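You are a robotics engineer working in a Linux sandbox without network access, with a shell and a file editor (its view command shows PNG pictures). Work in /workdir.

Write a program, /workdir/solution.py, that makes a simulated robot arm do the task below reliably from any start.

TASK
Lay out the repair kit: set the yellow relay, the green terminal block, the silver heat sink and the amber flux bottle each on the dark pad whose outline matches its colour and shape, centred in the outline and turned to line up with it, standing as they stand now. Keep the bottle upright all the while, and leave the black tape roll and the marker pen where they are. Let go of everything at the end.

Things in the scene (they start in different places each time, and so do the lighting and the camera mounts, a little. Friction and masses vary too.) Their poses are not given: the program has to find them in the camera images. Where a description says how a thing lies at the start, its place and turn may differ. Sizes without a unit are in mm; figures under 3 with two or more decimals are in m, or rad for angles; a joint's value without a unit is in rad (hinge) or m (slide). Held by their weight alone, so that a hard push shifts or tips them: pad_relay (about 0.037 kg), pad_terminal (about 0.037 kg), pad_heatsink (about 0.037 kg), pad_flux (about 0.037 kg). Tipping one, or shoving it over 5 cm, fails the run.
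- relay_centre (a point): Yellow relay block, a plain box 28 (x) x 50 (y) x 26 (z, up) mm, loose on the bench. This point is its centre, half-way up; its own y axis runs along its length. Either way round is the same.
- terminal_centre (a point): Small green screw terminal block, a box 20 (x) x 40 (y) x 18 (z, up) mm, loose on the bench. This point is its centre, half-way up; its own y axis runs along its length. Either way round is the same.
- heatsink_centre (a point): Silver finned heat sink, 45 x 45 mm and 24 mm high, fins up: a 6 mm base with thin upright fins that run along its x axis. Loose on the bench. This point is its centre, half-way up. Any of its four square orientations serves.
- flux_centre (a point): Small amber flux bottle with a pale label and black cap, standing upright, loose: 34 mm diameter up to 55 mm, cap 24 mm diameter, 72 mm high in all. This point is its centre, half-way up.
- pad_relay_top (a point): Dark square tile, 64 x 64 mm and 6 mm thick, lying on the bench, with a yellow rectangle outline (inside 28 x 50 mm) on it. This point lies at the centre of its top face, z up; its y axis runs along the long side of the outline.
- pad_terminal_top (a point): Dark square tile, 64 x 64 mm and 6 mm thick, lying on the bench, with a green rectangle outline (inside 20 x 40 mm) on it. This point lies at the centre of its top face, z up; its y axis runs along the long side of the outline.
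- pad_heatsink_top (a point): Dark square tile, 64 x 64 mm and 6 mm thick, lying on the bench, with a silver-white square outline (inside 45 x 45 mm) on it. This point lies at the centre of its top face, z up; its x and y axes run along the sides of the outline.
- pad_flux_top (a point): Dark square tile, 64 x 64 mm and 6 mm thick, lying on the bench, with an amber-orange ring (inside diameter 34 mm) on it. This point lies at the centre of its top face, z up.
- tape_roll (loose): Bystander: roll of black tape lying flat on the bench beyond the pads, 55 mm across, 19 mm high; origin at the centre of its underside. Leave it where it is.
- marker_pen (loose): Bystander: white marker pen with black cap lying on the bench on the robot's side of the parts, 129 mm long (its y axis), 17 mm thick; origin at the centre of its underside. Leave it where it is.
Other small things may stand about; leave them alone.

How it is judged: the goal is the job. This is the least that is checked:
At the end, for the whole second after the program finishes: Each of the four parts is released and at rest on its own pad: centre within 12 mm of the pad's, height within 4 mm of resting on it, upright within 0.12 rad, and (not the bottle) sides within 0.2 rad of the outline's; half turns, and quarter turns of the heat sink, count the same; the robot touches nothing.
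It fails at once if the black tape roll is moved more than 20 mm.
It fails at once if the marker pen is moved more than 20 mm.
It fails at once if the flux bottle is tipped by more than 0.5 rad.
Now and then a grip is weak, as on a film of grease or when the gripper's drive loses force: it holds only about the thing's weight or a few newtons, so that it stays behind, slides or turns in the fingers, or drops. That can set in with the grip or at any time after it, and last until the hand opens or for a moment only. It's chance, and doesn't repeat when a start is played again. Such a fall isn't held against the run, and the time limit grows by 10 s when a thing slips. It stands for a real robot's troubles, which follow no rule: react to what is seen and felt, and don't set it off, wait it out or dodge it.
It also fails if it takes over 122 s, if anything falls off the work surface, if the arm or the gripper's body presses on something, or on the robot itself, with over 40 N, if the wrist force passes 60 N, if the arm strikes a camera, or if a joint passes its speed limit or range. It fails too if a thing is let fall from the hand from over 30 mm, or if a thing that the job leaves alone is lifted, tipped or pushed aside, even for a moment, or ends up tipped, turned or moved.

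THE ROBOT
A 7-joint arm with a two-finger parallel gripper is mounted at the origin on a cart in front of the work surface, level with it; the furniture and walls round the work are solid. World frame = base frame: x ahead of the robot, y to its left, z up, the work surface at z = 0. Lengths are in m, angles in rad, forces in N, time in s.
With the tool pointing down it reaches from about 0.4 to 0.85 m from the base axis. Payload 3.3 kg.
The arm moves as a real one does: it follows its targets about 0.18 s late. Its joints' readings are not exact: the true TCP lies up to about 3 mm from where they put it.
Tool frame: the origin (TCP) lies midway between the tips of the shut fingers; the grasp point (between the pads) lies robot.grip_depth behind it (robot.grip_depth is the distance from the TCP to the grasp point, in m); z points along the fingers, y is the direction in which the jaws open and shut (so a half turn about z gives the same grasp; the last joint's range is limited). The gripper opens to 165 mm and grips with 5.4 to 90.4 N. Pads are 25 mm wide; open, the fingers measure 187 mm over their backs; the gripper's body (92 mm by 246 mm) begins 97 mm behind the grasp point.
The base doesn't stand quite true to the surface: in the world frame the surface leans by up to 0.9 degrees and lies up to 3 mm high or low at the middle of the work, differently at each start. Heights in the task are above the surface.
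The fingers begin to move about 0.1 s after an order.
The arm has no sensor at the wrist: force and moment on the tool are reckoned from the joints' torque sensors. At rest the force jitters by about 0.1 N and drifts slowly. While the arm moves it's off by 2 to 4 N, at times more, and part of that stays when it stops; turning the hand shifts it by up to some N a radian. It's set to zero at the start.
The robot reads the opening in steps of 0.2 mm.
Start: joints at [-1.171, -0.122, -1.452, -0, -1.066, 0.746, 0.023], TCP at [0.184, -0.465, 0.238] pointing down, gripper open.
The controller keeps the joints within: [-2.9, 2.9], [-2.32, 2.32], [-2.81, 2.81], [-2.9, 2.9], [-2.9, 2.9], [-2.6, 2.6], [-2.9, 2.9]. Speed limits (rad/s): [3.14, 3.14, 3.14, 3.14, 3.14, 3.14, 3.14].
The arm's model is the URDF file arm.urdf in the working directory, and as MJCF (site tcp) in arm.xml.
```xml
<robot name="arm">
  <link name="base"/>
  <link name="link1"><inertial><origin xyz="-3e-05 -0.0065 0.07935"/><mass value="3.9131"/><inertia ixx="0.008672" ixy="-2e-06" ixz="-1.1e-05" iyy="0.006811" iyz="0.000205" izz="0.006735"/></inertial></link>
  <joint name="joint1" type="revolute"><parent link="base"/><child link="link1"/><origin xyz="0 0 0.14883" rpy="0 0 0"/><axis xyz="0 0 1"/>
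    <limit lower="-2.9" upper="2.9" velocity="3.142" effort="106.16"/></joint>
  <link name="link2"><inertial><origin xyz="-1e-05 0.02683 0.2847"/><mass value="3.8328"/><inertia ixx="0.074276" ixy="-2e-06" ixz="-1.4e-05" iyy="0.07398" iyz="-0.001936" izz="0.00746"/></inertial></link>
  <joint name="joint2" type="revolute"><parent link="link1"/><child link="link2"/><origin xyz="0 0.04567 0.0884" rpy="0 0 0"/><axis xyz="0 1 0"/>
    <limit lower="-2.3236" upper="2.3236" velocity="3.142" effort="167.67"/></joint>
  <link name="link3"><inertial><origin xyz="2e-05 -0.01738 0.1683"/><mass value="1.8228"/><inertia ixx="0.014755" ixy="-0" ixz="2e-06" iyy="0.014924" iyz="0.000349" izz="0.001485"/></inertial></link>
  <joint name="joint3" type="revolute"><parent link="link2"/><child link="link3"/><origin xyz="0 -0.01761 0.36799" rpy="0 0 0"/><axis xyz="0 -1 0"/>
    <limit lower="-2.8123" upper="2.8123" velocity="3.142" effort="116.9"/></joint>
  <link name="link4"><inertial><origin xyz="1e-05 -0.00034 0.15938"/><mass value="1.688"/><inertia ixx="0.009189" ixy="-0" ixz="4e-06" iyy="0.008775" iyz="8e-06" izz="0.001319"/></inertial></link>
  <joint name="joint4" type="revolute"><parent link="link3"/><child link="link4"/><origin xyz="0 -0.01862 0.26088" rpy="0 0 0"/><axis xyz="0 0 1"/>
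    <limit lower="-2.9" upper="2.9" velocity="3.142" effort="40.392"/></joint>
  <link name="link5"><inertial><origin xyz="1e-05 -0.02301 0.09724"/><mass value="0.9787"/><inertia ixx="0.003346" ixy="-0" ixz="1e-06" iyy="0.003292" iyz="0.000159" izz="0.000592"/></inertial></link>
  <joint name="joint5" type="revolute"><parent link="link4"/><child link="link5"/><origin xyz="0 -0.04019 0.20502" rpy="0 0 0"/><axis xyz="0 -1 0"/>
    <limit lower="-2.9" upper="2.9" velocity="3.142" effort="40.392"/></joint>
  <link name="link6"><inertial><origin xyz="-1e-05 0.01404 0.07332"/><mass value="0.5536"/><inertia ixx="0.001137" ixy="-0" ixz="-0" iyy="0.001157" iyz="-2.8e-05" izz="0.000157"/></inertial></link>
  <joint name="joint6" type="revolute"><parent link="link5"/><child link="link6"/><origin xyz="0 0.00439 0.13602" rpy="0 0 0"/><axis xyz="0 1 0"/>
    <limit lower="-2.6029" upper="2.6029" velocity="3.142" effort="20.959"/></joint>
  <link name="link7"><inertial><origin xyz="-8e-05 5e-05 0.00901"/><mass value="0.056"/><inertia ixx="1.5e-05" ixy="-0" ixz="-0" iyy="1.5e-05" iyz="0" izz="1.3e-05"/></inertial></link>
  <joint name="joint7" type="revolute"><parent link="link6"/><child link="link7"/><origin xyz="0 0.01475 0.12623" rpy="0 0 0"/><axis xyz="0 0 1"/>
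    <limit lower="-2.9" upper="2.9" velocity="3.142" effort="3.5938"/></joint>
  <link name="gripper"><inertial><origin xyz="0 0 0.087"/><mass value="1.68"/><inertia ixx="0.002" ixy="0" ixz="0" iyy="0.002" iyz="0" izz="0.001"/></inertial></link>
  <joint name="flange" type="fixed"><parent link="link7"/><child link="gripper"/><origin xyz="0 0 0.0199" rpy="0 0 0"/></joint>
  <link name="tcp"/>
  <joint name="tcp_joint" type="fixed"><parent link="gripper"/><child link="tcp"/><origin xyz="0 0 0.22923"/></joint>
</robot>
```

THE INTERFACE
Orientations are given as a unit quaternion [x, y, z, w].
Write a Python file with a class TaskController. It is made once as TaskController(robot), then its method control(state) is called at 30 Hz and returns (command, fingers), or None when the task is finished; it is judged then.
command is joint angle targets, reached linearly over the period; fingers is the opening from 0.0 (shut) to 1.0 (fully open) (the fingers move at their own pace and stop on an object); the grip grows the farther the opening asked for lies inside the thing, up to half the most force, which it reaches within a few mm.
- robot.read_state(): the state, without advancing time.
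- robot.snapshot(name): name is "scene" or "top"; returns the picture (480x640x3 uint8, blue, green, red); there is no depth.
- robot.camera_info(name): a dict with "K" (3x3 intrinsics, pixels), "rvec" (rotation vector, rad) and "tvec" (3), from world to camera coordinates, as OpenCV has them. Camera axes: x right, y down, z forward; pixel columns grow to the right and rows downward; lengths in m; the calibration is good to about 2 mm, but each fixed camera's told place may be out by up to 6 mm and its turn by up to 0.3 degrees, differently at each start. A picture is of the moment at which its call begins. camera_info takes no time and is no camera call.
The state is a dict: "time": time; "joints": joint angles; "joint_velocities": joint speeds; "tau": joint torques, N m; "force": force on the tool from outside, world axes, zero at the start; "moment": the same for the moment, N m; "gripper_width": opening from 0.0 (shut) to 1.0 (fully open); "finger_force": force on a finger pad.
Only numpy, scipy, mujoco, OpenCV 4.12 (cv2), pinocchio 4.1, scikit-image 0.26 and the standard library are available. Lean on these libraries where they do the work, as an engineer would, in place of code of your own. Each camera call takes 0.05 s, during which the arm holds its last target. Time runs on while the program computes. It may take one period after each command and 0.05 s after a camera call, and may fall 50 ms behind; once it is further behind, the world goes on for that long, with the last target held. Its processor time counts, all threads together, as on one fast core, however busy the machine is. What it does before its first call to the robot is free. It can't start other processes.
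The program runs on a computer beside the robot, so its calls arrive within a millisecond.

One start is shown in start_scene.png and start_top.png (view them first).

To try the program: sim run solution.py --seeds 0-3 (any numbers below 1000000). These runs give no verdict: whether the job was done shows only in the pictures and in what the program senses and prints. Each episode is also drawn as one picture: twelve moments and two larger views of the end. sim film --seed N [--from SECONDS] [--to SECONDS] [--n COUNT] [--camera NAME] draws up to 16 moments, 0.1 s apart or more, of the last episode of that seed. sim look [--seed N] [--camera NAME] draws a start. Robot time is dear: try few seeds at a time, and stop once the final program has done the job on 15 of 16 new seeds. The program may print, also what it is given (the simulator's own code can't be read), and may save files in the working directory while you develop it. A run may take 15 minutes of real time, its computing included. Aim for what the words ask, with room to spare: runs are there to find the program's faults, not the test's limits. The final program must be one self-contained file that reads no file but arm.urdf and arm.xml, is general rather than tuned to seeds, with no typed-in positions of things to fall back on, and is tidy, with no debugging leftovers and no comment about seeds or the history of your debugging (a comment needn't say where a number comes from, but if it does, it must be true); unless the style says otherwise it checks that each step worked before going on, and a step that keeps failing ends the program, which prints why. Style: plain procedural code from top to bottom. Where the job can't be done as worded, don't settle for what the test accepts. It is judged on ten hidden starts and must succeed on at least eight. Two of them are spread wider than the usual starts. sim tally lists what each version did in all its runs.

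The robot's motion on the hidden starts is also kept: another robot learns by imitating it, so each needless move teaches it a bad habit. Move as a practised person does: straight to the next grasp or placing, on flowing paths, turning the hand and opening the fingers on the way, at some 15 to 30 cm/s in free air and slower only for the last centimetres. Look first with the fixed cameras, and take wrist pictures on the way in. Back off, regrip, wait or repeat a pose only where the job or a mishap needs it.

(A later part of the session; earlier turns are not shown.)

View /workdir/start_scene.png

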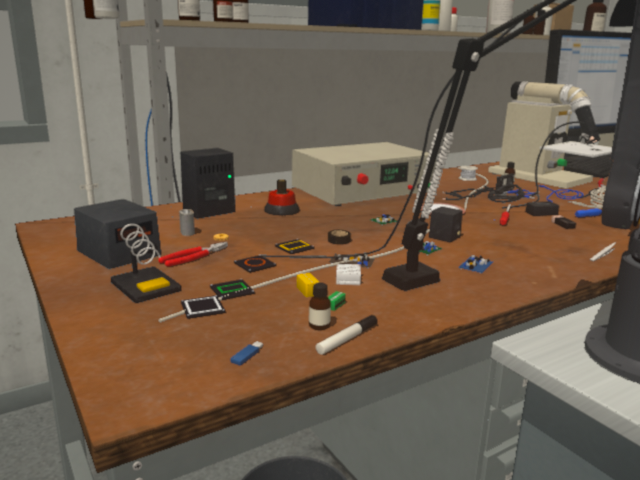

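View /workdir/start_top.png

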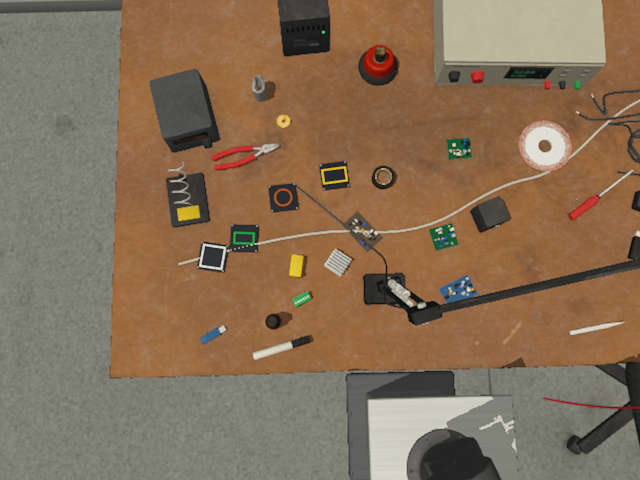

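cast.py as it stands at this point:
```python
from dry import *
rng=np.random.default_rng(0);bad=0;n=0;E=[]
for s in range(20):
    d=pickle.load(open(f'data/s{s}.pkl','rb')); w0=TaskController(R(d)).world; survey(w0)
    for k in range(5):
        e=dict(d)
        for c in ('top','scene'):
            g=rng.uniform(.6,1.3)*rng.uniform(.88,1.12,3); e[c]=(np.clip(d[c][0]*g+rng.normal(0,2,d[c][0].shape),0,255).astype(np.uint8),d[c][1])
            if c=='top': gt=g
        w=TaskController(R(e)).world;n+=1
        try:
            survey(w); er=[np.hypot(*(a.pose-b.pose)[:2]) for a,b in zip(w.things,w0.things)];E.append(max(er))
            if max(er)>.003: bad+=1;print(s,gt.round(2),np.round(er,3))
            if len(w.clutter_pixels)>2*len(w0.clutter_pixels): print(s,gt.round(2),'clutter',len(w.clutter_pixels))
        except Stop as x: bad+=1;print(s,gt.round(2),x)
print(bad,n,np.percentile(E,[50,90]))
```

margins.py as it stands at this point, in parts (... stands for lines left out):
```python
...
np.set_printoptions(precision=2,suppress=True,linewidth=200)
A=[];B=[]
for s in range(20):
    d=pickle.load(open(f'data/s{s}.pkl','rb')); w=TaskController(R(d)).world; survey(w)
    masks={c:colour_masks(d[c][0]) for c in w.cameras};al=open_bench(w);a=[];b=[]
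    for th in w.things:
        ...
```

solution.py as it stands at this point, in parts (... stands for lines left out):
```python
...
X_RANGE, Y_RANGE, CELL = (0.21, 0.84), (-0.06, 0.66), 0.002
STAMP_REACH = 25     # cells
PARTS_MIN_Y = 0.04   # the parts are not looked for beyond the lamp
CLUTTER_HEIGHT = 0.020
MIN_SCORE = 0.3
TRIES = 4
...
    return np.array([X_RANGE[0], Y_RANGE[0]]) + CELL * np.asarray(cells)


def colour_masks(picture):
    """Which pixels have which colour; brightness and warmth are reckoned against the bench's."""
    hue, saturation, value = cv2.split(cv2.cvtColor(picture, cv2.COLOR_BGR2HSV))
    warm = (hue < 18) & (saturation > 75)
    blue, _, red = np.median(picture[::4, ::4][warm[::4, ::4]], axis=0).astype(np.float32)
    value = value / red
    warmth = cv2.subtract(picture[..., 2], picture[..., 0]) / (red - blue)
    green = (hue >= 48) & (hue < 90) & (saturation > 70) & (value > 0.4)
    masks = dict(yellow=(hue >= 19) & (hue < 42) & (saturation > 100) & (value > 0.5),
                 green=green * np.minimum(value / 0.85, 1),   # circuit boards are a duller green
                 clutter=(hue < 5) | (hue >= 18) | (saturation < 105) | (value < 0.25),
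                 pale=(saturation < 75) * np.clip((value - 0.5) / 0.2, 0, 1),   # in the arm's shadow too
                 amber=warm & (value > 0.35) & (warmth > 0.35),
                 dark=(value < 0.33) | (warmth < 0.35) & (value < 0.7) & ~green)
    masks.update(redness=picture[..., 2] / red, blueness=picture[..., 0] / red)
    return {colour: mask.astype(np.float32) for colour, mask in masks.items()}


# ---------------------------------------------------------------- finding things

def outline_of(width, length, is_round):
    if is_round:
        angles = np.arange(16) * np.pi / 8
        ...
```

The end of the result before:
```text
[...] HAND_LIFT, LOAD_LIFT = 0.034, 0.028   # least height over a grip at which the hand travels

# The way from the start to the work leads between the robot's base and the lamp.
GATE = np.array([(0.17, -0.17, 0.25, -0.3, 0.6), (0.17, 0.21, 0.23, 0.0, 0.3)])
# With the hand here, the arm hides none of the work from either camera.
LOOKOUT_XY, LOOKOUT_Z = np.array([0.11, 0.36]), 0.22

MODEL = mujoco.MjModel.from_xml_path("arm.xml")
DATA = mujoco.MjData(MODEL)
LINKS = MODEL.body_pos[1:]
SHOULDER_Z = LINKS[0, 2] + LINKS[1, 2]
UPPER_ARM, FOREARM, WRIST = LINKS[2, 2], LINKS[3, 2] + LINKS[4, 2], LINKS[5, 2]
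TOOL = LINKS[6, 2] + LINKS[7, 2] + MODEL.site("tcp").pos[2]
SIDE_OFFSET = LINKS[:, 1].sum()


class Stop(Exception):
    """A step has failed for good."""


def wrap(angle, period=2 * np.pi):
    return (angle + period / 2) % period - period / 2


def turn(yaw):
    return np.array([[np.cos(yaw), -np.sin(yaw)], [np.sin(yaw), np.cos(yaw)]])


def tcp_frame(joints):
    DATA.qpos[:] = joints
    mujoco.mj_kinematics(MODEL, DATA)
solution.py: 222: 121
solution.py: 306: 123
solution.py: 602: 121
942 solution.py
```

```bash
cd /workdir; python3 - <<'E'
import pickle,numpy as np,cv2
for c in('top','scene'):
    A=[]
    for s in range(20):
        p=pickle.load(open(f'data/s{s}.pkl','rb'))[c][0][::4,::4];h=cv2.cvtColor(p,cv2.COLOR_BGR2HSV);A.append(np.median(p[(h[...,0]<26)&(h[...,1]>90)],axis=0))
    A=np.array(A);print(c,A.mean(0),(A/A[:,2:]).min(0),(A/A[:,2:]).max(0),A[:,2].min(),A[:,2].max())
s=open('solution.py').read()
a=s.index('def colour_masks'); b=s.index('# ---------------------------------------------------------------- finding')
s=s[:a]+'''def colour_masks(picture):
    """How much each pixel has of each colour, once the picture is balanced on the bench's brown."""
    sample = np.ascontiguousarray(picture[::4, ::4])
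    hue, saturation, _ = cv2.split(cv2.cvtColor(sample, cv2.COLOR_BGR2HSV))
    brown = np.median(sample[(hue < 26) & (saturation > 90)], axis=0)
    picture = picture * (BENCH_COLOUR / brown).astype(np.float32)
    hue, saturation, value = cv2.split(cv2.cvtColor(picture, cv2.COLOR_BGR2HSV))
    blue, _, red = cv2.split(picture)
    coloured, warm = saturation > 0.3, (red - blue > 0.22) & (hue < 36)
    green = coloured & (hue >= 96) & (hue < 180) & (value > 0.4)
    masks = dict(yellow=(saturation > 0.4) & (hue >= 38) & (hue < 84) & (value > 0.5),
                 green=green * np.minimum(value / 0.85, 1),   # circuit boards are a duller green
                 pale=~coloured * np.clip((value - 0.5) / 0.2, 0, 1),   # in the arm's shadow too
                 amber=warm & coloured,
                 dark=(value < 0.33) | (red - blue < 0.22) & (value < 0.7) & ~green,
                 clutter=(hue < 10) | (hue >= 36) | (saturation < 0.42) | (value < 0.25),
                 redness=red, blueness=blue)
    return {colour: mask.astype(np.float32) for colour, mask in masks.items()}


'''+s[b:]
s=s.replace("CLUTTER_HEIGHT = ","BENCH_COLOUR = np.array([0.39, 0.63, 1.0])   # blue, green, red\nCLUTTER_HEIGHT = ")
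open('solution.py','w').write(s)
E
export OMP_NUM_THREADS=1; python3 margins.py; python3 cast.py; python3 relook2.py 1 3 5 6 9 11 12 | cut -c1-150; python3 dry.py | cut -c1-150 | head -4;  sed -n 110,460p solution.py
```

```bash
cd /workdir; sed -n 460,950p solution.py
```

```text
top [ 61.85  98.45 143.8 ] [0.39097744 0.65413534 1.        ] [0.45714286 0.7        1.        ] 132.0 156.0
scene [ 57.4    99.9   158.125] [0.33125 0.60625 1.     ] [0.39354839 0.6516129  1.        ] 119.0 191.5
5 bottle 0.83 0.6 [0.54 0.17 0.  ]
[0.65 0.72 0.57 0.76 0.92 0.58 0.86 0.73] [0.24 0.28 0.4  0.36 0.58 0.   0.45 0.6 ] [0.46 0.48 0.28 0.41 0.37 0.58 0.41 0.18]
0 100 [5.23602052e-05 1.11181612e-04]
bot 0.72 [ 3. -1.] hea 0.88  ter 0.69  rel 0.80  botP 0.48  heaP 0.21  terP 0.56  relP 0.28  | 1 25 [3.8 1.  3.  2.7] 0.37s
bot 0.74 [-1.  3.] hea 0.81  ter 0.68  rel 0.84  botP 0.47  heaP 0.13  terP 0.50  relP 0.29  | 3 22 [1.6 1.3 0.2 1.9] 0.31s
bot 0.76 [0. 5.] hea 0.87  ter 0.65  rel 0.83  botP 0.37  heaP 0.15  terP 0.50  relP 0.20  | 5 24 [2.  0.2 5.5 2.4] 0.34s
bot 0.76 [1. 5.] hea 0.88  ter 0.65  rel 0.82  botP 0.36  heaP 0.15  terP 0.50  relP 0.19  | 5 31 [2.  0.2 6.1 2.4] 0.33s
bot 0.76 [1. 5.] hea 0.87  ter 0.65  rel 0.82  botP 0.35  heaP 0.15  terP 0.50  relP 0.20  | 5 38 [2.  0.2 5.4 2.4] 0.32s
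bot 0.70 [5. 3.] hea 0.74  ter 0.64  rel 0.90  botP 0.45  heaP 0.14  terP 0.55  relP 0.28  | 6 25 [1.4 0.6 2.5 4.6] 0.31s
bot 0.82 [-252.    8.] hea 0.92  ter 0.67  rel 0.95  botP 0.78  heaP 0.70  terP 0.76  relP 0.70  | 9 9 [ 94.6 265.6 231.7 247.9] 0.42s
bot 0.76 [ 1. -1.] hea 0.65  ter 0.51  rel 0.86  botP 0.56  heaP 0.14  terP 0.38  relP 0.22  | 9 31 [0.2 4.8 3.8 0.5] 0.35s
bot 0.76 [ 3. -8.] hea 0.79  ter 0.68  rel 0.93  botP 0.49  heaP 0.20  terP 0.40  relP 0.23  | 11 24 [3.1 2.3 1.9 2.9] 0.33s
bot 0.75 [ -2. -12.] hea 1.00  ter 0.64  rel 0.89  botP 0.37  heaP 0.77  terP 0.51  relP 0.16  | 12 17 [  1.1   1.4 217.1   9.1] 0.32s
bot 0.75 [-1. -1.] hea 0.79  ter 0.65  rel 0.89  botP 0.49  heaP 0.15  terP 0.52  relP 0.17  | 12 29 [1.1 1.4 1.7 0.9] 0.26s
0 0.49  | heat w45 y-0.7>-1.5 c8,14 h28 t9,2 | bott w24 y-1.5>-1.5 c5,14 h28 t8,1 | rela w28 y0.9>1.8 c8,30 h28 t7,1 | term w20 y1.6>1.7 c8,38 h28 t7,
1 0.48  | rela w50 y-1.4>0.2 c8,13 h28 t16,2 | bott w24 y0.2>0.2 c5,22 h46 t9,3 | term w20 y-1.2>-1.6 c8,43 h28 t41,1 | heat w45 y-1.5>-1.6 c8,10 h45 
2 0.51  | rela w28 y0.7>1.4 c8,14 h28 t15,2 | heat w45 y1.3>1.4 c8,16 h44 t8,2 | bott w24 y1.4>1.4 c5,21 h28 t8,1 | term w20 y0.3>1.3 c8,16 h48 t13,5 
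3 0.53  | term w20 y1.4>1.4 c8,37 h28 t12,1 | rela w28 y2.0>1.6 c8,29 h28 t7,1 | bott w24 y1.6>1.6 c5,40 h28 t8,1 | heat w45 y2.1>1.6 c8,13 h45 t11,2 
    DATA.qpos[:] = joints
    mujoco.mj_kinematics(MODEL, DATA)
    return DATA.site("tcp").xpos.copy(), DATA.site("tcp").xmat.reshape(3, 3).copy()


def joints_for(pose):
    """With joint 4 at zero the arm is planar, so the joints follow in closed form."""
    x, y, z, yaw, lean = pose
    reach = np.sqrt(x * x + y * y - SIDE_OFFSET ** 2)
    swing = np.arctan2(y, x) - np.arctan2(SIDE_OFFSET, reach)
    out = reach - WRIST * np.sin(lean)
    up = z + TOOL + WRIST * np.cos(lean) - SHOULDER_Z
    cosine = (out ** 2 + up ** 2 - UPPER_ARM ** 2 - FOREARM ** 2) / (2 * UPPER_ARM * FOREARM)
    if cosine > 0.99:
        raise Stop(f"({x:.2f}, {y:.2f}) is out of reach")
    elbow = np.arccos(cosine)
    shoulder = np.arctan2(out, up) - np.arctan2(FOREARM * np.sin(elbow), UPPER_ARM + FOREARM * cosine)
    return np.array([swing, shoulder, -elbow, 0, shoulder + elbow + lean - np.pi, lean, swing - yaw])


def hand_pose(xy, z, yaw):
    """The wrist stands upright near the base and leans far out: both keep it above the lamp."""
    return np.r_[xy, z, yaw, np.interp(np.hypot(*xy), (0.52, 0.74), (0.1, 0.7))]


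# ---------------------------------------------------------------- cameras

def told_camera(info):
    return SimpleNamespace(K=info["K"], R=cv2.Rodrigues(info["rvec"])[0], t=np.ravel(info["tvec"]))


def corrected(camera, error):
    rotation = cv2.Rodrigues(error[:3])[0]
    return SimpleNamespace(K=camera.K, R=rotation @ camera.R, t=rotation @ (camera.t + error[3:]))


def project(camera, points):
    rays = (points @ camera.R.T + camera.t) @ camera.K.T
    return rays[..., :2] / rays[..., 2:]


def bench_z(bench, xy):
    """bench is (height, slope along x, slope along y) at the middle of the searched area."""
    return bench[0] + (xy - np.mean([X_RANGE, Y_RANGE], axis=1)) @ bench[1:]


def back_project(camera, pixels, bench, heights):
    """The points seen at the pixels, given their heights above the bench."""
    eye = -camera.R.T @ camera.t
    rays = np.c_[pixels, np.ones(len(pixels))] @ np.linalg.inv(camera.K).T @ camera.R
    along = (bench_z(bench, eye[:2]) + heights - eye[2]) / (rays[:, 2] - rays[:, :2] @ bench[1:])
    return eye + along[:, None] * rays


def bench_map(picture, camera, z):
    """The picture as seen square on at height z; rows run along y and columns along x."""
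    cell_to_world = np.array([[CELL, 0, X_RANGE[0]], [0, CELL, Y_RANGE[0]], [0, 0, z], [0, 0, 1]])
    size = round(np.ptp(X_RANGE) / CELL), round(np.ptp(Y_RANGE) / CELL)
    return cv2.warpPerspective(picture, camera.K @ np.c_[camera.R, camera.t] @ cell_to_world, size,
                               flags=cv2.INTER_LINEAR | cv2.WARP_INVERSE_MAP)


def cell_xy(cells):
    return np.array([X_RANGE[0], Y_RANGE[0]]) + CELL * np.asarray(cells)


def colour_masks(picture):
    """How much each pixel has of each colour, once the picture is balanced on the bench's brown."""
    sample = np.ascontiguousarray(picture[::4, ::4])
    hue, saturation, _ = cv2.split(cv2.cvtColor(sample, cv2.COLOR_BGR2HSV))
    brown = np.median(sample[(hue < 26) & (saturation > 90)], axis=0)
    picture = picture * (BENCH_COLOUR / brown).astype(np.float32)
    hue, saturation, value = cv2.split(cv2.cvtColor(picture, cv2.COLOR_BGR2HSV))
    blue, _, red = cv2.split(picture)
    coloured, warm = saturation > 0.3, (red - blue > 0.22) & (hue < 36)
    green = coloured & (hue >= 96) & (hue < 180) & (value > 0.4)
    masks = dict(yellow=(saturation > 0.4) & (hue >= 38) & (hue < 84) & (value > 0.5),
                 green=green * np.minimum(value / 0.85, 1),   # circuit boards are a duller green
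                 pale=~coloured * np.clip((value - 0.5) / 0.2, 0, 1),   # in the arm's shadow too
                 amber=warm & coloured,
                 dark=(value < 0.33) | (red - blue < 0.22) & (value < 0.7) & ~green,
                 clutter=(hue < 10) | (hue >= 36) | (saturation < 0.42) | (value < 0.25),
                 redness=red, blueness=blue)
    return {colour: mask.astype(np.float32) for colour, mask in masks.items()}


# ---------------------------------------------------------------- finding things

def outline_of(width, length, is_round):
    if is_round:
        angles = np.arange(16) * np.pi / 8
        return np.c_[np.cos(angles), np.sin(angles)] * width / 2
    return np.array([(1, 1), (-1, 1), (-1, -1), (1, -1)]) * (width / 2, length / 2)


def new_things(name):
    """A part and its pad. layers are the (outline, bottom, top) prisms they look like, solids
    the (outline, top) prisms they fill, and mark_z the height of the point that is tracked."""
    spec = PARTS[name]
    width, length, height = spec["size"]
    is_round = spec["period"] is None
    body = outline_of(width, length, is_round)
    layers, solids = [(body, 0, height)], [(body, height)]
    if name == "heat sink":
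        # Its thin fins make it look a little smaller than it is.
        layers = [(outline_of(width - 0.002, length - 0.002, False), 0, height - 0.002)]
    if name == "bottle":
        cap = outline_of(BOTTLE_CAP, BOTTLE_CAP, True)
        low, high = BOTTLE_LABEL
        layers = [(body, 0, low), (body, low, high), (body, high, 0.047), (cap, 0.052, height)]
        solids = [(body, BOTTLE_SHOULDER), (cap, height)]
    tile = outline_of(PAD_SIDE, PAD_SIDE, False)
    band = outline_of(width + 2 * OUTLINE, length + 2 * OUTLINE, is_round)
    pad = SimpleNamespace(name=f"{name}'s pad", is_pad=True, size=(PAD_SIDE, PAD_SIDE, PAD_HEIGHT),
                          colour=spec["colour"], period=spec["period"] or np.pi / 2,
                          layers=[(tile, 0, PAD_HEIGHT), (band, PAD_HEIGHT, PAD_HEIGHT), (body, PAD_HEIGHT, PAD_HEIGHT)],
                          solids=[(tile, PAD_HEIGHT)], mark_z=PAD_HEIGHT, pose=None, base=0.0)
    part = SimpleNamespace(name=name, is_pad=False, layers=layers, solids=solids, mark_z=0.7 * height,
                           pose=None, base=0.0, pad=pad, tries=0, set_down=False, **spec)
    return part, pad


def stamp(outline, yaw, grow=0.0):
    """An outline, grown and turned, as a patch of the bench map."""
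    corners = outline * (1 + grow / np.abs(outline).max(axis=0)) @ turn(yaw).T / CELL + STAMP_REACH
    patch = np.zeros((2 * STAMP_REACH + 1,) * 2, np.uint8)
    cv2.fillConvexPoly(patch, np.round(corners * 16).astype(np.int32), 1, shift=4)
    return patch.astype(np.float32)


def contrast(mask, inside, outside=None):
    """For every place on the map: the share of inside that the mask fills, less that of outside."""
    kernel = inside / inside.sum() - (0 if outside is None else outside / outside.sum())
    return cv2.filter2D(mask, -1, kernel, borderType=cv2.BORDER_REPLICATE)


def search(world, masks, thing, allowed):
    """The best score (up to 1) for the thing's colours on the bench map, and the pose that has it."""
    x, y, w, h = cv2.boundingRect(allowed)
    left, top = max(x - STAMP_REACH, 0), max(y - STAMP_REACH, 0)
    window = np.s_[top:y + h + STAMP_REACH, left:x + w + STAMP_REACH]

    def mapped(name, colour, z):
        return bench_map(masks[name][colour], world.cameras[name], world.bench[0] + z)[window]

    own = mapped("top", thing.colour if thing.period else "redness", thing.mark_z)
    best = (-np.inf, None)
    for yaw in np.arange(0, thing.period or 0.1, np.pi / 10):
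        outline = thing.layers[0][0]
        inside, around = stamp(outline, yaw, -0.001), stamp(outline, yaw, 0.012) - stamp(outline, yaw, 0.004)
        if thing.is_pad:
            band, inner = (stamp(layer[0], yaw, -0.001) for layer in thing.layers[1:])
            score = contrast(own, band - inner, np.maximum(inside - band, 0) + 3 * inner)
        elif thing.period:
            score = contrast(own, inside, around)
        else:
            # From above the bottle is only a dark spot; from the side it is dark over a pale label.
            spot = (contrast(1 - own, inside) + contrast(own, around, inside)) / 2
            label = contrast(mapped("scene", "blueness", 0.024) - mapped("scene", "blueness", 0.040), inside)
            score = np.sqrt(spot.clip(0) * label.clip(0, 0.4) / 0.4)
        _, peak, _, cell = cv2.minMaxLoc(score, allowed[window])
        if peak > best[0]:
            best = (peak, np.r_[cell_xy(np.add(cell, (left, top))), yaw])
    return best


def faces(world, camera, thing, pose):
    """The thing's faces in a picture, as convex polygons in the order they cover each other."""
    floor = bench_z(world.bench, pose[:2]) + thing.base
    polygons = []
    for outline, bottom, top in thing.layers:
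        xy = pose[:2] + outline @ turn(pose[2]).T
        rings = [project(camera, np.c_[xy, np.full(len(xy), floor + z)]) for z in (bottom, top)]
        if top > bottom and not thing.is_pad:
            polygons.append(np.vstack(rings))
        if thing.period is not None or top == thing.size[2]:
            polygons.append(np.vstack(rings) if thing.is_pad and top > bottom else rings[1])
    return polygons


def coverage(polygon, pixels):
    """How much of each pixel a convex polygon covers, with soft edges."""
    corners = polygon[cv2.convexHull(polygon.astype(np.float32), returnPoints=False)[:, 0]]
    edges = np.roll(corners, -1, axis=0) - corners
    normals = edges[:, ::-1] * (1, -1) / np.linalg.norm(edges, axis=1, keepdims=True)
    outside = (normals @ pixels.T - (normals * corners).sum(axis=1)[:, None]).max(axis=0)
    return 0.5 - 0.5 * np.tanh(outside / 0.8)


def drawn(thing, polygons, pixels):
    """The coverage of each of a thing's colours; a pad's outline is a band on one dark tile."""
    covers = [coverage(polygon, pixels) for polygon in polygons]
    return [covers[0], covers[1] - covers[2]] if thing.is_pad else covers


def comparison(world, name, picture, thing, poses):
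    """A function of the thing's pose: how the picture around the given poses differs from a drawing
    of it among its neighbours. The faces' colours are solved for, so the lighting does not matter."""
    camera = world.cameras[name]
    x, y, w, h = cv2.boundingRect(np.vstack([np.vstack(faces(world, camera, thing, p)) for p in poses]).astype(np.float32))
    columns, rows = np.meshgrid(np.arange(x - 5, x + w + 5).clip(0, 639), np.arange(y - 5, y + h + 5).clip(0, 479))
    pixels = np.c_[columns.ravel(), rows.ravel()].astype(float)
    seen = picture[rows.ravel(), columns.ravel()].astype(float)

    def nearness(is_pad, pose):
        return not is_pad, -np.linalg.norm(camera.R @ np.r_[pose[:2], 0] + camera.t)

    others = [other for other in world.things if other.pose is not None and other is not thing]
    behind, before = [np.ones(len(pixels))], []
    for other in sorted(others, key=lambda other: nearness(other.is_pad, other.pose)):
        polygons = faces(world, camera, other, other.pose)
        corners = np.vstack(polygons)
        if (corners.max(axis=0) > pixels[0]).all() and (corners.min(axis=0) < pixels[-1]).all():
            is_before = nearness(other.is_pad, other.pose) > nearness(thing.is_pad, poses[0])
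            (before if is_before else behind).extend(drawn(other, polygons, pixels))

    def difference(pose):
        shown = np.array(behind + drawn(thing, faces(world, camera, thing, pose), pixels) + before)
        shown[:-1] *= np.cumprod(1 - shown[:0:-1], axis=0)[::-1]
        colours = np.linalg.solve(shown @ shown.T + 1e-3 * np.eye(len(shown)), shown @ seen)
        return (shown.T @ colours - seen).ravel()

    return difference


def fit(world, pictures, thing, starts):
    """The pose, refined from the best of the starts, at which the thing best matches the pictures.
    Its turn can only be told from above."""
    differences = [comparison(world, name, picture, thing, starts) for name, picture in pictures.items()]
    units = np.diag([0.001, 0.001, 0.04])[:3 if thing.period and "top" in pictures else 2]
    results = []
    for start in starts:
        # The unknowns start at 100 units, which makes the solver's relative steps a tenth of a unit.
        solved = least_squares(lambda x: np.concatenate([f(start + (x - 100) @ units) for f in differences]),
                               np.full(len(units), 100.0), method="lm", diff_step=1e-3, xtol=3e-4, ftol=1e-4,
                               max_nfev=60)
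        results.append((solved.cost, start + (solved.x - 100) @ units))
    return min(results, key=lambda result: result[0])[1]


def cell_of(xy):
    return tuple(np.round((np.asarray(xy[:2]) - cell_xy((0, 0))) / CELL).astype(int))


def open_bench(world):
    """The cells of the bench map on which the furniture neither stands nor is seen from above."""
    free = np.ones_like(bench_map(np.zeros((2, 2), np.uint8), world.cameras["top"], 0))
    for *ends, radius in FURNITURE:
        seen = back_project(world.cameras["top"], project(world.cameras["top"], np.array(ends)), world.bench, 0)
        cv2.line(free, cell_of(seen[0]), cell_of(seen[1]), 0, round(2 * radius / CELL))
    return free


def mark_pixel(world, name, thing, pose):
    z = bench_z(world.bench, pose[:2]) + thing.base + thing.mark_z
    return project(world.cameras[name], np.r_[pose[:2], z])


def set_pose(world, thing, pose):
    """Note where a thing is. Its pixel in the top picture is kept, as that outlasts a calibration."""
    thing.pose = pose.copy()
    thing.base = 0.0 if thing.is_pad else support(world, pose)
    thing.pixel = mark_pixel(world, "top", thing, pose)


def scene_pixel(world, picture, thing):
    """Where the thing's mark is seen in a scene picture."""
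    return mark_pixel(world, "scene", thing, fit(world, {"scene": picture}, thing, [thing.pose]))


def aim_scene_camera(world, masks, things):
    """Turn the scene camera's model so that the things found from above fall on their colours."""
    camera = world.cameras["scene"]
    agreement = 0
    for thing in things:
        drawing = np.zeros((480, 640), np.float32)
        polygon = np.round(faces(world, camera, thing, thing.pose)[0]).astype(np.int32)
        cv2.fillConvexPoly(drawing, cv2.convexHull(polygon), 1)
        x, y, w, h = cv2.boundingRect(polygon)
        window = cv2.getRectSubPix(masks["dark" if thing.is_pad else thing.colour], (w + 40, h + 40),
                                   (x + (w - 1) / 2, y + (h - 1) / 2))
        agreement = agreement + cv2.matchTemplate(window, drawing[y:y + h, x:x + w], cv2.TM_CCORR)
    right, down = np.array(cv2.minMaxLoc(agreement)[3]) - 20
    world.errors["scene"][:2] += np.array([-down, right]) / camera.K[0, 0]
    world.cameras["scene"] = corrected(world.told["scene"], world.errors["scene"])


def survey(world):
    """Find the pads, the parts and whatever else lies about, with the arm out of the way."""
    pictures = {name: world.robot.snapshot(name) for name in world.cameras}
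    masks = {name: colour_masks(picture) for name, picture in pictures.items()}
    allowed = open_bench(world)
    for thing in world.things:
        if not thing.is_pad:
            allowed[:cell_of((0, PARTS_MIN_Y))[1]] = 0
        if thing.period is None:
            aim_scene_camera(world, masks["scene"], [t for t in world.things if t.pose is not None])
        score, rough = search(world, masks, thing, allowed)
        if score < MIN_SCORE:
            raise Stop(f"cannot find the {thing.name}")
        set_pose(world, thing, fit(world, {"top": pictures["top"]}, thing, [rough]))
        cv2.circle(allowed, cell_of(thing.pose), round((min(thing.size[:2]) / 2 + 0.014) / CELL), 0, -1)
    world.stereo = [(thing.pixel, scene_pixel(world, pictures["scene"], thing), thing.mark_z) for thing in world.things]

    camera = world.cameras["top"]
    clutter = (bench_map(masks["top"]["clutter"], camera, 0) > 0.5) * open_bench(world)
    for thing in world.things:
        seen = back_project(camera, np.vstack(faces(world, camera, thing, thing.pose)), world.bench, 0)
        cv2.fillConvexPoly(clutter, cv2.convexHull(np.int32([cell_of(point) for point in seen])), 0)
    # Rings count as solid; flat cables do not count.
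    clutter = binary_opening(remove_small_holes(clutter > 0, max_size=400), np.ones((5, 5)))
    xy = cell_xy(np.argwhere(clutter[::3, ::3].T) * 3)
    world.clutter_pixels = project(camera, np.c_[xy, np.zeros(len(xy))])


def look_again(world):
    """Find everything anew from the lookout, each thing near where it was last known to be:
    a part may have been dropped, and may have shoved a pad."""
    pictures = {name: world.robot.snapshot(name) for name in world.cameras}
    masks = {name: colour_masks(picture) for name, picture in pictures.items()}
    free = open_bench(world)
    for thing in reversed(world.things):
        astray = not thing.is_pad and thing.tries > 0 and not thing.set_down
        near = cv2.circle(np.zeros_like(free), cell_of(thing.pose), round((0.12 if astray else 0.035) / CELL), 1, -1)
        score, rough = search(world, masks, thing, near & free if astray else near)
        starts = [rough, thing.pose] if np.hypot(*(rough - thing.pose)[:2]) < 0.04 else [rough]
        if score < MIN_SCORE:
            if not thing.is_pad:
                raise Stop(f"cannot see the {thing.name} standing any more")
            starts = [thing.pose]   # its part covers it
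        set_pose(world, thing, fit(world, pictures, thing, starts))
    # Once more, now that each part's neighbours and what it stands on are known.
    for part in world.parts:
        set_pose(world, part, fit(world, pictures, part, [part.pose]))


def still_there(world, part):
    """Whether the scene camera, which sees under the hand, finds the part where it was."""
    seen = scene_pixel(world, world.robot.snapshot("scene"), part)
    return np.linalg.norm(seen - mark_pixel(world, "scene", part, part.pose)) < 2.5


def support(world, pose):
    """The height above the bench of what a part at this pose stands on."""
    pads = [part.pad.pose for part in world.parts]
    return PAD_HEIGHT * any(np.abs((pose - pad)[:2] @ turn(pad[2])).max() < PAD_SIDE / 2 for pad in pads)


def misfit(part):
    """How far a part is from the middle of its outline, and how far out of line with it."""
    offset = part.pose - part.pad.pose
```

```text
    offset = part.pose - part.pad.pose
    return np.hypot(*offset[:2]), abs(wrap(offset[2], part.period)) if part.period else 0.0


def is_placed(part):
    distance, angle = misfit(part)
    return distance < (SET_DOWN_TOLERANCE if part.set_down else FALLEN_TOLERANCE) and angle < TURN_TOLERANCE


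# ---------------------------------------------------------------- calibration

def housing_outline(camera, joints, side_on):
    """Points along the outline of the hand's housing, with their outward normals in the picture."""
    angles = (np.arange(4)[:, None] + np.linspace(0, 1, 4)).ravel() * np.pi / 2
    centres = np.repeat(outline_of(2, 2, False), 4, axis=0) * (np.array(HOUSING_HALF) - HOUSING_CORNER)
    ring = centres + HOUSING_CORNER * np.c_[np.cos(angles), np.sin(angles)]
    position, rotation = tcp_frame(joints)
    corners = position + np.vstack([np.c_[ring, np.full(16, -z)] for z in HOUSING_Z]) @ rotation.T
    pixels = project(camera, corners)
    hull = cv2.convexHull(pixels.astype(np.float32), returnPoints=False)[:, 0]
    edges = list(zip(hull, np.roll(hull, -1)))
    if side_on:
        # From the side it is the dark walls that stand out, so their upper edge replaces the lid's far edge.
        edges = [e for e in edges if min(e) < 16] + [(j + 16, i + 16) for i, j in edges if max(i, j) < 16]
    points, normals = [], []
    for i, j in edges:
        along = pixels[j] - pixels[i]
        length = np.linalg.norm(along)
        for part_way in np.arange(1, length, 3) / length:
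            points.append(corners[i] + part_way * (corners[j] - corners[i]))
            normals.append((along[1] / length, -along[0] / length))
    return np.array(points), np.array(normals)


def sight_hand(world, name):
    """Take a picture and note where the edges of the hand's housing lie in it."""
    joints = world.robot.read_state()["joints"]
    picture = world.robot.snapshot(name).astype(np.float32)
    points, normals = housing_outline(world.cameras[name], joints, side_on=name == "scene")
    pixels = project(world.cameras[name], points)
    # The housing is darker than the wall behind it and greyer than the bench below it.
    backdrop = picture[..., 1] if name == "scene" else (picture[..., 2] - picture[..., 0]) / 2
    slopes = [cv2.Scharr(backdrop, -1, *axis, scale=1 / 32) for axis in ((1, 0), (0, 1))]

    def edge_strength(places, order):
        return sum(map_coordinates(slope, places[..., ::-1].transpose(2, 0, 1), order=order) * normal
                   for slope, normal in zip(slopes, normals.T))

    reach = 4 if world.sightings[name] else 14
    shifts = np.mgrid[-reach:reach + 1, -reach:reach + 1].reshape(2, -1).T
    pixels = pixels + shifts[edge_strength(pixels + shifts[:, None], 0).clip(-3, 12).sum(axis=1).argmax()]
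    steps = np.linspace(-2, 2, 17)
    strength = edge_strength(pixels + steps[:, None, None] * normals, 1)
    peak = strength.max(axis=0)
    found = (peak > 6) & (np.maximum(strength[0], strength[-1]) < 0.7 * peak)
    weights = (strength - 0.6 * peak).clip(1e-9)
    pixels = pixels + (steps @ weights / weights.sum(axis=0))[:, None] * normals
    if found.sum() >= 15:
        world.sightings[name].append(np.c_[points, normals, pixels][found])


def calibrate(world):
    """Solve for the errors of both cameras and the lie of the bench, then update all positions."""
    spread = np.r_[np.tile([0.0025] * 3 + [0.0035] * 3, 2), 0.003, 0.008, 0.008]
    from_top, from_side, heights = map(np.array, zip(*world.stereo))
    edges = {name: np.vstack(seen) for name, seen in world.sightings.items() if seen}

    def unpack(scaled):
        top, scene, bench = np.split(scaled * spread, [6, 12])
        errors = dict(top=top, scene=scene)
        return errors, {name: corrected(world.told[name], errors[name]) for name in errors}, bench

    def residuals(scaled):
        _, cameras, bench = unpack(scaled)
        marks = back_project(cameras["top"], from_top, bench, heights)
        terms = [scaled, np.arcsinh((project(cameras["scene"], marks) - from_side).ravel() / 0.7)]
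        for name, seen in edges.items():
            gaps = ((project(cameras[name], seen[:, :3]) - seen[:, 5:]) * seen[:, 3:5]).sum(axis=1)
            terms.append(0.25 * np.arcsinh(gaps / 0.5))
        return np.concatenate(terms)

    start = np.r_[world.errors["top"], world.errors["scene"], world.bench] / spread
    solved = least_squares(residuals, start, ftol=1e-3, max_nfev=12).x
    world.errors, world.cameras, world.bench = unpack(solved)
    for thing in world.things:
        thing.pose[:2] = back_project(world.cameras["top"], thing.pixel[None], world.bench,
                                      thing.base + thing.mark_z)[0, :2]


# ---------------------------------------------------------------- planning

def obstacles(world, ignored=()):
    """Everything the hand has to miss, as spheres (x, y, z, radius); low things by their tops."""
    clutter = back_project(world.cameras["top"], world.clutter_pixels, world.bench, 0)
    spheres = [np.c_[clutter + (0, 0, CLUTTER_HEIGHT), np.zeros(len(clutter))]]
    for a, b, radius in FURNITURE:
        centres = np.linspace(a, b, 2 + int(np.linalg.norm(np.subtract(a, b)) / 0.02))
        spheres.append(np.c_[centres, np.full(len(centres), radius)])
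    for thing in world.things:
        if any(thing is other for other in ignored):
            continue
        for outline, top in thing.solids:
            rim = np.linspace(outline, np.roll(outline, 1, axis=0), 32 // len(outline), endpoint=False).reshape(-1, 2)
            xy = thing.pose[:2] + rim @ turn(thing.pose[2]).T
            spheres.append(np.c_[xy, bench_z(world.bench, xy) + thing.base + top, np.zeros(len(xy))])
    return np.vstack(spheres)


def clearance(poses, openings, spheres, load=None):
    """The distance from the hand and its load to the nearest sphere, for each of the poses."""
    reach = spheres[:, 3:] + np.where(spheres[:, 2:3] + spheres[:, 3:] > 0.08, 0.15, 0.08)
    near = (spheres[:, :2] > poses[:, :2].min(axis=0) - reach) & (spheres[:, :2] < poses[:, :2].max(axis=0) + reach)
    spheres = spheres[near.all(axis=1)]
    dx, dy, z = (spheres[None, :, :3] - poses[:, None, :3]).transpose(2, 0, 1)
    cos, sin = np.cos(poses[:, 3:4]), np.sin(poses[:, 3:4])
    x, y = cos * dx + sin * dy, np.abs(cos * dy - sin * dx)
    finger_y = (np.reshape(openings, (-1, 1)) + FINGER_THICKNESS) / 2
    boxes = [((0, finger_y, 0.055), (FINGER_WIDTH / 2, FINGER_THICKNESS / 2, 0.055)),
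             ((0, 0, 0.17), (*HOUSING_HALF, 0.0615)), CAMERA_MOUNT] + ([load] if load else [])
    nearest = np.ones(len(poses))
    for centre, half in boxes:
        gaps = [np.abs(at - c) - h for at, c, h in zip((x, y, z), centre, half)]
        distance = np.sqrt(sum(np.maximum(gap, 0) ** 2 for gap in gaps)) + np.minimum(np.max(gaps, axis=0), 0)
        nearest = np.minimum(nearest, (distance - spheres[:, 3]).min(axis=1, initial=1))
    return nearest


def timed(poses, speeds):
    """One pose per period along a polyline, with the corners and the changes of speed rounded."""
    steps = np.diff(poses, axis=0)
    durations = np.maximum(np.linalg.norm(steps[:, :3], axis=1) / speeds, np.abs(steps[:, 3]) / TURN_RATE)
    times = np.r_[0, np.cumsum(durations)]
    window = np.hanning(15)[1:-1]
    ticks = np.arange(-5, times[-1] / DT + 7) * DT
    path = np.column_stack([np.interp(ticks, times, column) for column in poses.T])
    return convolve1d(path, window / window.sum(), axis=0, mode="nearest")


def route(start, goal, openings, spheres, lifts, speed=CRUISE, load=None, via=()):
    """The shortest and lowest flowing path that keeps clear: up by the first lift, across, and
    down by the second. Returns its poses, the opening of the fingers at each, and its shortfall:
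    how much less room than wanted it leaves."""
    up = np.array([0, 0, 1.0, 0, 0])
    at_ends = clearance(np.array([start, goal]), openings, spheres, load)
    # More height at either end, a bend to one side, and turning the hand late or early.
    options = [(*more, bend, 0.5) for more in itertools.product((0, 0.02, 0.065), repeat=2) for bend in (0, 0.06, -0.06)]
    options += itertools.product([0.02], [0.02], (0.12, -0.12, 0.22, -0.22), (0.5, 0, 1))
    best = None
    for rise, fall, bend, turned in sorted(options, key=lambda o: o[0] + o[1] + 0.6 * abs(o[2])):
        controls = [start + (lifts[0] + rise) * up, *via, goal + (lifts[1] + fall) * up]
        leg = controls[-1] - controls[-2]
        middle = controls[-2] + leg * (0.5, 0.5, 0.5, turned, 0.5)
        middle[:2] += bend * np.array([-leg[1], leg[0]]) / max(np.hypot(*leg[:2]), 0.1)
        controls.insert(-1, middle)
        knots = np.r_[0, 0, np.linspace(0, 1, len(controls) - 1), 1, 1]
        across = BSpline(knots, np.array(controls), 2)(np.linspace(0, 1, 25))
        path = timed(np.vstack([start, across, goal + min(lifts[1], 0.012) * up, goal]),
                     np.r_[CLIMB, np.full(24, speed), CLIMB, LAND])
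        from_start, to_goal = (np.linalg.norm(path[:, :2] - end[:2], axis=1) for end in (start, goal))
        risen = np.maximum.accumulate((path[:, 2] > start[2] + 0.7 * lifts[0] - 1e-4) | (from_start > 0.02))
        widths = np.where(risen, openings[1], openings[0])
        wanted = np.minimum(MARGIN, np.minimum(at_ends[0] + 0.2 * from_start, at_ends[1] + 0.2 * to_goal))
        shortfall = (wanted[::2] - clearance(path[::2], widths[::2], spheres, load)).max()
        wrist = np.abs(np.arctan2(path[:, 1], path[:, 0]) - path[:, 3]).max()
        if wrist > WRIST_LIMIT + 0.15 or np.hypot(path[:, 0], path[:, 1]).min() < NEAREST_REACH:
            shortfall = 1.0
        if best is None or shortfall < best.shortfall:
            best = SimpleNamespace(poses=path, openings=widths, shortfall=shortfall)
        if shortfall < 0.002:
            break
    return best


def checked(way):
    if way.shortfall > MARGIN:
        raise Stop(f"no clear way to ({way.poses[-1, 0]:.2f}, {way.poses[-1, 1]:.2f})")
    return way


def before_gate(world):
    return world.hand[1] < GATE[0, 1]


def way_to_part(world, part, grip):
    spheres = obstacles(world)
    goal, openings = grasp_pose(world, part, grip.pick), (world.opening, grip.width + 2 * JAW_GAP)
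    if before_gate(world):
        return route(world.hand, goal, openings, spheres, (0, HAND_LIFT + 0.012), via=GATE)
    # Only a hand that is down among the things has to rise first.
    hemmed_in = clearance(world.hand[None], world.opening, spheres)[0] < MARGIN
    return route(world.hand, goal, openings, spheres, (HAND_LIFT * hemmed_in, HAND_LIFT))


def way_to_pad(world, part, grip, start):
    """The way of the hand that grips the part at start; it ends with the part just above its pad."""
    # The jaws centre the part between them, but not along them.
    along = (part.pose[:2] - start[:2]) @ turn(grip.pick)[:, 0]
    height = start[2] - bench_z(world.bench, part.pose[:2]) - part.base
    xy = part.pad.pose[:2] - along * turn(grip.place)[:, 0]
    goal = hand_pose(xy, bench_z(world.bench, xy) + PAD_HEIGHT + height + HOVER, grip.place)
    return route(start, goal, (grip.width, grip.width), obstacles(world, [part, part.pad]),
                 (LOAD_LIFT, LOAD_LIFT - PAD_HEIGHT - HOVER), CRUISE if part.period else BOTTLE_CRUISE, grip.load)


def grasp_pose(world, part, yaw):
    """Where the hand grips the part; the fingertips stay above any pad beside it."""
    beside_pad = any(np.hypot(*(part.pose - other.pad.pose)[:2]) < 0.07 for other in world.parts)
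    z = max(part.base + part.grip_z, beside_pad * (PAD_HEIGHT + 0.003))
    return hand_pose(part.pose[:2], bench_z(world.bench, part.pose[:2]) + z, yaw)


def load_box(part, along, across):
    """The part in the hand, as a box (centre, half sizes) that reaches up between the fingers."""
    return (0, 0, 0.05 - part.grip_z), (along / 2, across / 2, 0.05)


def choose_grip(world, part):
    """The turns of the hand for picking and placing that need the least turning and leave room."""
    def usable(yaws, thing):
        return yaws[np.abs(np.arctan2(thing.pose[1], thing.pose[0]) - yaws) < WRIST_LIMIT]

    def penalty(shortfall):
        return (np.maximum(shortfall, 0) / 0.005) ** 2

    def cramp(poses, width):
        return penalty(MARGIN - clearance(np.array(poses), width + 2 * JAW_GAP, spheres))

    hand_yaw = GATE[-1, 3] if before_gate(world) else world.hand[3]
    spheres = obstacles(world, [part, part.pad])
    place_z = bench_z(world.bench, part.pad.pose[:2]) + PAD_HEIGHT + part.grip_z
    width, length, _ = part.size
    if part.period is None:
        anyhow = hand_yaw + np.arange(-12, 13) * np.pi / 9
        ways = [(BOTTLE_CAP, load_box(part, width, width), anyhow, anyhow, 0.0)]
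    else:
        halves, alike = np.arange(-4, 5) * np.pi, np.arange(-8, 9) * part.period
        ways = [(across, load_box(part, along, across), part.pose[2] + twist + halves,
                 part.pad.pose[2] + twist + alike, 2.0 * (across > along))
                for across, along, twist in ((width, length, np.pi / 2), (length, width, 0.0))]
    grips = []
    for across, load, picks, places, awkward in ways:
        picks, places = usable(picks, part), usable(places, part.pad)
        at_pick = cramp([grasp_pose(world, part, yaw) for yaw in picks], across)
        at_place = cramp([hand_pose(part.pad.pose[:2], place_z, yaw) for yaw in places], across)
        for (pick, a), (place, b) in itertools.product(zip(picks, at_pick), zip(places, at_place)):
            cost = abs(pick - hand_yaw) + 1.1 * abs(place - pick) + awkward + a + b
            grips.append(SimpleNamespace(cost=cost, width=across, load=load, pick=pick, place=place))
    best = None
    for grip in sorted(grips, key=lambda grip: grip.cost)[:8]:
        if best and grip.cost >= best.cost:
            break
        way = way_to_part(world, part, grip)
        onward = way_to_pad(world, part, grip, way.poses[-1])
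        grip.cost += penalty(way.shortfall - 0.002) + penalty(onward.shortfall - 0.002)
        if best is None or grip.cost < best.cost:
            best = grip
    return best


def choose_order(world, parts, start):
    """The order with the shortest way in which no pad is blocked and few loads pass another part."""
    def cost(order):
        places = {part.name: part.pose[:2] for part in world.parts}
        total, hand = 0.0, start
        for part in order:
            line = np.linspace(places.pop(part.name), part.pad.pose[:2], 12)
            total += np.hypot(*(line[0] - hand))
            for name, place in places.items():
                gaps = np.linalg.norm(line - place, axis=1)
                if gaps.min() < 0.065:
                    total += 0.3 if "bottle" in (name, part.name) else 0.1
                if gaps[-1] < 0.055:
                    total += 10
            places[part.name] = hand = line[-1]
        return total

    return min(itertools.permutations(parts), key=cost)


# ---------------------------------------------------------------- moving

def command(world, pose=None, opening=None):
    """The next command; what is not given stays as it was."""
    if pose is not None:
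        world.hand = pose
    if opening is not None:
        world.opening = opening
    return joints_for(world.hand), float(np.clip(world.opening / STROKE, 0, 1))


def jaw_width(world):
    return world.state["gripper_width"] * STROKE


def pushed_up(world):
    """The upward force on the tool, reckoned from its level a moment ago, since the reading drifts."""
    return world.forces[-1] - np.median(world.forces[-14:-3] or world.forces)


def settle(world, tolerance):
    """Hold the target until the arm has caught up with it."""
    for _ in range(15):
        if np.linalg.norm(tcp_frame(world.state["joints"])[0] - world.hand[:3]) < tolerance:
            return
        yield command(world)


def yield_to_contact(world):
    """Stop where the arm is, so that it does not press any further."""
    return command(world, np.r_[tcp_frame(world.state["joints"])[0], world.hand[3:]])


def go_to_lookout(world):
    """Draw the hand back, out of the cameras' way."""
    swing = np.arctan2(LOOKOUT_XY[1], LOOKOUT_XY[0])
    goal = hand_pose(LOOKOUT_XY, LOOKOUT_Z, np.clip(world.hand[3], swing - WRIST_LIMIT, swing + WRIST_LIMIT))
    way = route(world.hand, goal, (world.opening, world.opening), obstacles(world), (HAND_LIFT, 0))
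    for pose in checked(way).poses:
        yield command(world, pose)
    yield from settle(world, 0.01)


def reach_for(world, part, grip):
    """Bring the open fingers down around the part. The first time, the cameras are calibrated
    on the way in and the end of the path is corrected. False if the fingers meet something."""
    first = before_gate(world)
    way = checked(way_to_part(world, part, grip))
    path = way.poses
    for step in range(len(path)):
        to_go = len(path) - step
        if first and to_go == 32:
            sight_hand(world, "scene")
        if first and to_go == 27:
            sight_hand(world, "top")
        if first and to_go == 25:
            calibrate(world)
            blend = 0.5 - 0.5 * np.cos(np.pi * np.minimum(np.arange(to_go) / 10, 1))
            path[step:] += blend[:, None] * (grasp_pose(world, part, grip.pick) - path[-1])
        if to_go < 15 and pushed_up(world) > BUMP_FORCE:
            yield yield_to_contact(world)
            return False
        yield command(world, path[step], way.openings[step])
    yield from settle(world, 0.004)
    return True


def close_on(world, width):
    """Close the fingers gently on something of about the given width. While they close, the
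    hand stands still, which is a good moment to refine the calibration."""
    while world.opening > width - SQUEEZE:
        yield command(world, opening=max(world.opening - FINGER_RATE * DT, width - SQUEEZE))
    for name in world.cameras:
        sight_hand(world, name)
        yield command(world)
    calibrate(world)
    for _ in range(12):
        yield command(world, opening=jaw_width(world) - SQUEEZE)
        if world.state["finger_force"] > HOLD_FORCE or jaw_width(world) < width - WIDTH_TOLERANCE:
            return


def pick_up(world, part, grip):
    """Grip the part between the open fingers. Returns what went wrong, if anything."""
    for _ in range(2):
        yield from close_on(world, grip.width)
        if abs(jaw_width(world) - grip.width) > WIDTH_TOLERANCE:
            return "the fingers did not find it"
        if world.state["finger_force"] > HOLD_FORCE:
            if part.period and abs(jaw_width(world) - part.size[2]) < 0.0008:
                yield from let_go(world, grip.width)
                raise Stop(f"the {part.name} lies on its side and cannot be stood up")
            return None
        report(world, part, "the grip is weak")
        yield from let_go(world, grip.width)
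    return "no firm grip"


def carry(world, part, grip):
    """Carry the gripped part to its pad and lower it until it touches. Returns what went
    wrong, if anything."""
    width = jaw_width(world)
    origin = world.hand
    path = checked(way_to_pad(world, part, grip, origin)).poses
    # From just above the pad the hand creeps down until it feels it.
    goal = path[-1].copy()
    creep = np.arange(0, HOVER + OVERTRAVEL, CREEP * DT)
    path = np.vstack([path, np.tile(goal, (len(creep) - 5, 1))])
    path[-len(creep):, 2] -= creep
    untouched, last_felt = 0, origin
    for pose in path:
        where = tcp_frame(world.state["joints"])[0]
        force = world.state["finger_force"]
        # If the grip fades the fingers close further: they either hold again or find nothing.
        # While they feel nothing the hand sinks no lower, as the part may be standing under it.
        if force < HOLD_FORCE:
            world.opening = width - 2 * WIDTH_TOLERANCE
        untouched = untouched + 1 if force < EMPTY_FORCE else 0
        if untouched == 0:
            last_felt = where
        if 0 < untouched < 9:
            pose[2] = max(pose[2], where[2] + 0.002)
        if jaw_width(world) < width - WIDTH_TOLERANCE:
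            yield command(world, pose)
            if np.hypot(*(last_felt[:2] - origin[:2])) < 0.006:
                return LEFT_BEHIND
            set_pose(world, part, np.r_[last_felt[:2], part.pose[2] + pose[3] - grip.pick])
            return DROPPED
        if np.hypot(*(pose - goal)[:2]) < 0.004 and pushed_up(world) > TOUCH_FORCE:
            break
        yield command(world, pose)
    else:
        report(world, part, "no touch felt on the pad")
    yield yield_to_contact(world)
    set_pose(world, part, part.pad.pose)
    return None


def let_go(world, width):
    """Open the fingers and wait until they are off the part."""
    for _ in range(30):
        yield command(world, opening=width + 2 * JAW_GAP)
        if jaw_width(world) > width + JAW_GAP:
            return
    raise Stop("the fingers do not open")


def report(world, part, trouble):
    print(f"{world.state['time']:.1f} s, {part.name}: {trouble}")


def transfer(world, part):
    """Move a part to its pad. False if a mishap calls for a fresh look from above."""
    while part.tries < TRIES:
        part.tries += 1
        grip = choose_grip(world, part)
        if not (yield from reach_for(world, part, grip)):
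            report(world, part, "the fingers met something on the way down")
            return False
        trouble = (yield from pick_up(world, part, grip)) or (yield from carry(world, part, grip))
        part.set_down = not trouble
        # Over a dropped part the fingers stay as they are until the hand has risen.
        if trouble != DROPPED:
            yield from let_go(world, grip.width)
        if not trouble:
            return True
        report(world, part, trouble)
        if trouble != LEFT_BEHIND or not still_there(world, part):
            return False
    raise Stop(f"the {part.name} is not on its pad after {TRIES} tries")


def lay_out_kit(world):
    """The whole job: each round moves the parts that are not seen on their pads."""
    survey(world)
    while waiting := [part for part in world.parts if not is_placed(part)]:
        for part in choose_order(world, waiting, GATE[-1, :2] if before_gate(world) else world.hand[:2]):
            if not (yield from transfer(world, part)):
                break
        yield from go_to_lookout(world)
        look_again(world)
    for part in world.parts:
        distance, angle = misfit(part)
        print(f"{part.name}: on its pad, seen {1000 * distance:.1f} mm off centre and {angle:.2f} rad out of line")


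class TaskController:
    def __init__(self, robot):
        parts, pads = map(list, zip(*map(new_things, PARTS)))
        told = {name: told_camera(robot.camera_info(name)) for name in ("top", "scene")}
        joints = robot.read_state()["joints"]
        position, _ = tcp_frame(joints)
        self.world = SimpleNamespace(
            robot=robot, state=None, forces=[], parts=parts, things=pads + parts,
            told=told, cameras=dict(told), errors={name: np.zeros(6) for name in told}, bench=np.zeros(3),
            sightings={name: [] for name in told}, stereo=None, clutter_pixels=None,
            hand=np.r_[position, joints[0] - joints[6], joints[5]], opening=STROKE)
        self.steps = lay_out_kit(self.world)

    def control(self, state):
        self.world.state = state
        self.world.forces.append(state["force"][2])
        try:
            return next(self.steps, None)
        except Stop as reason:
            print(f"Stopped: {reason}")
            return None
```

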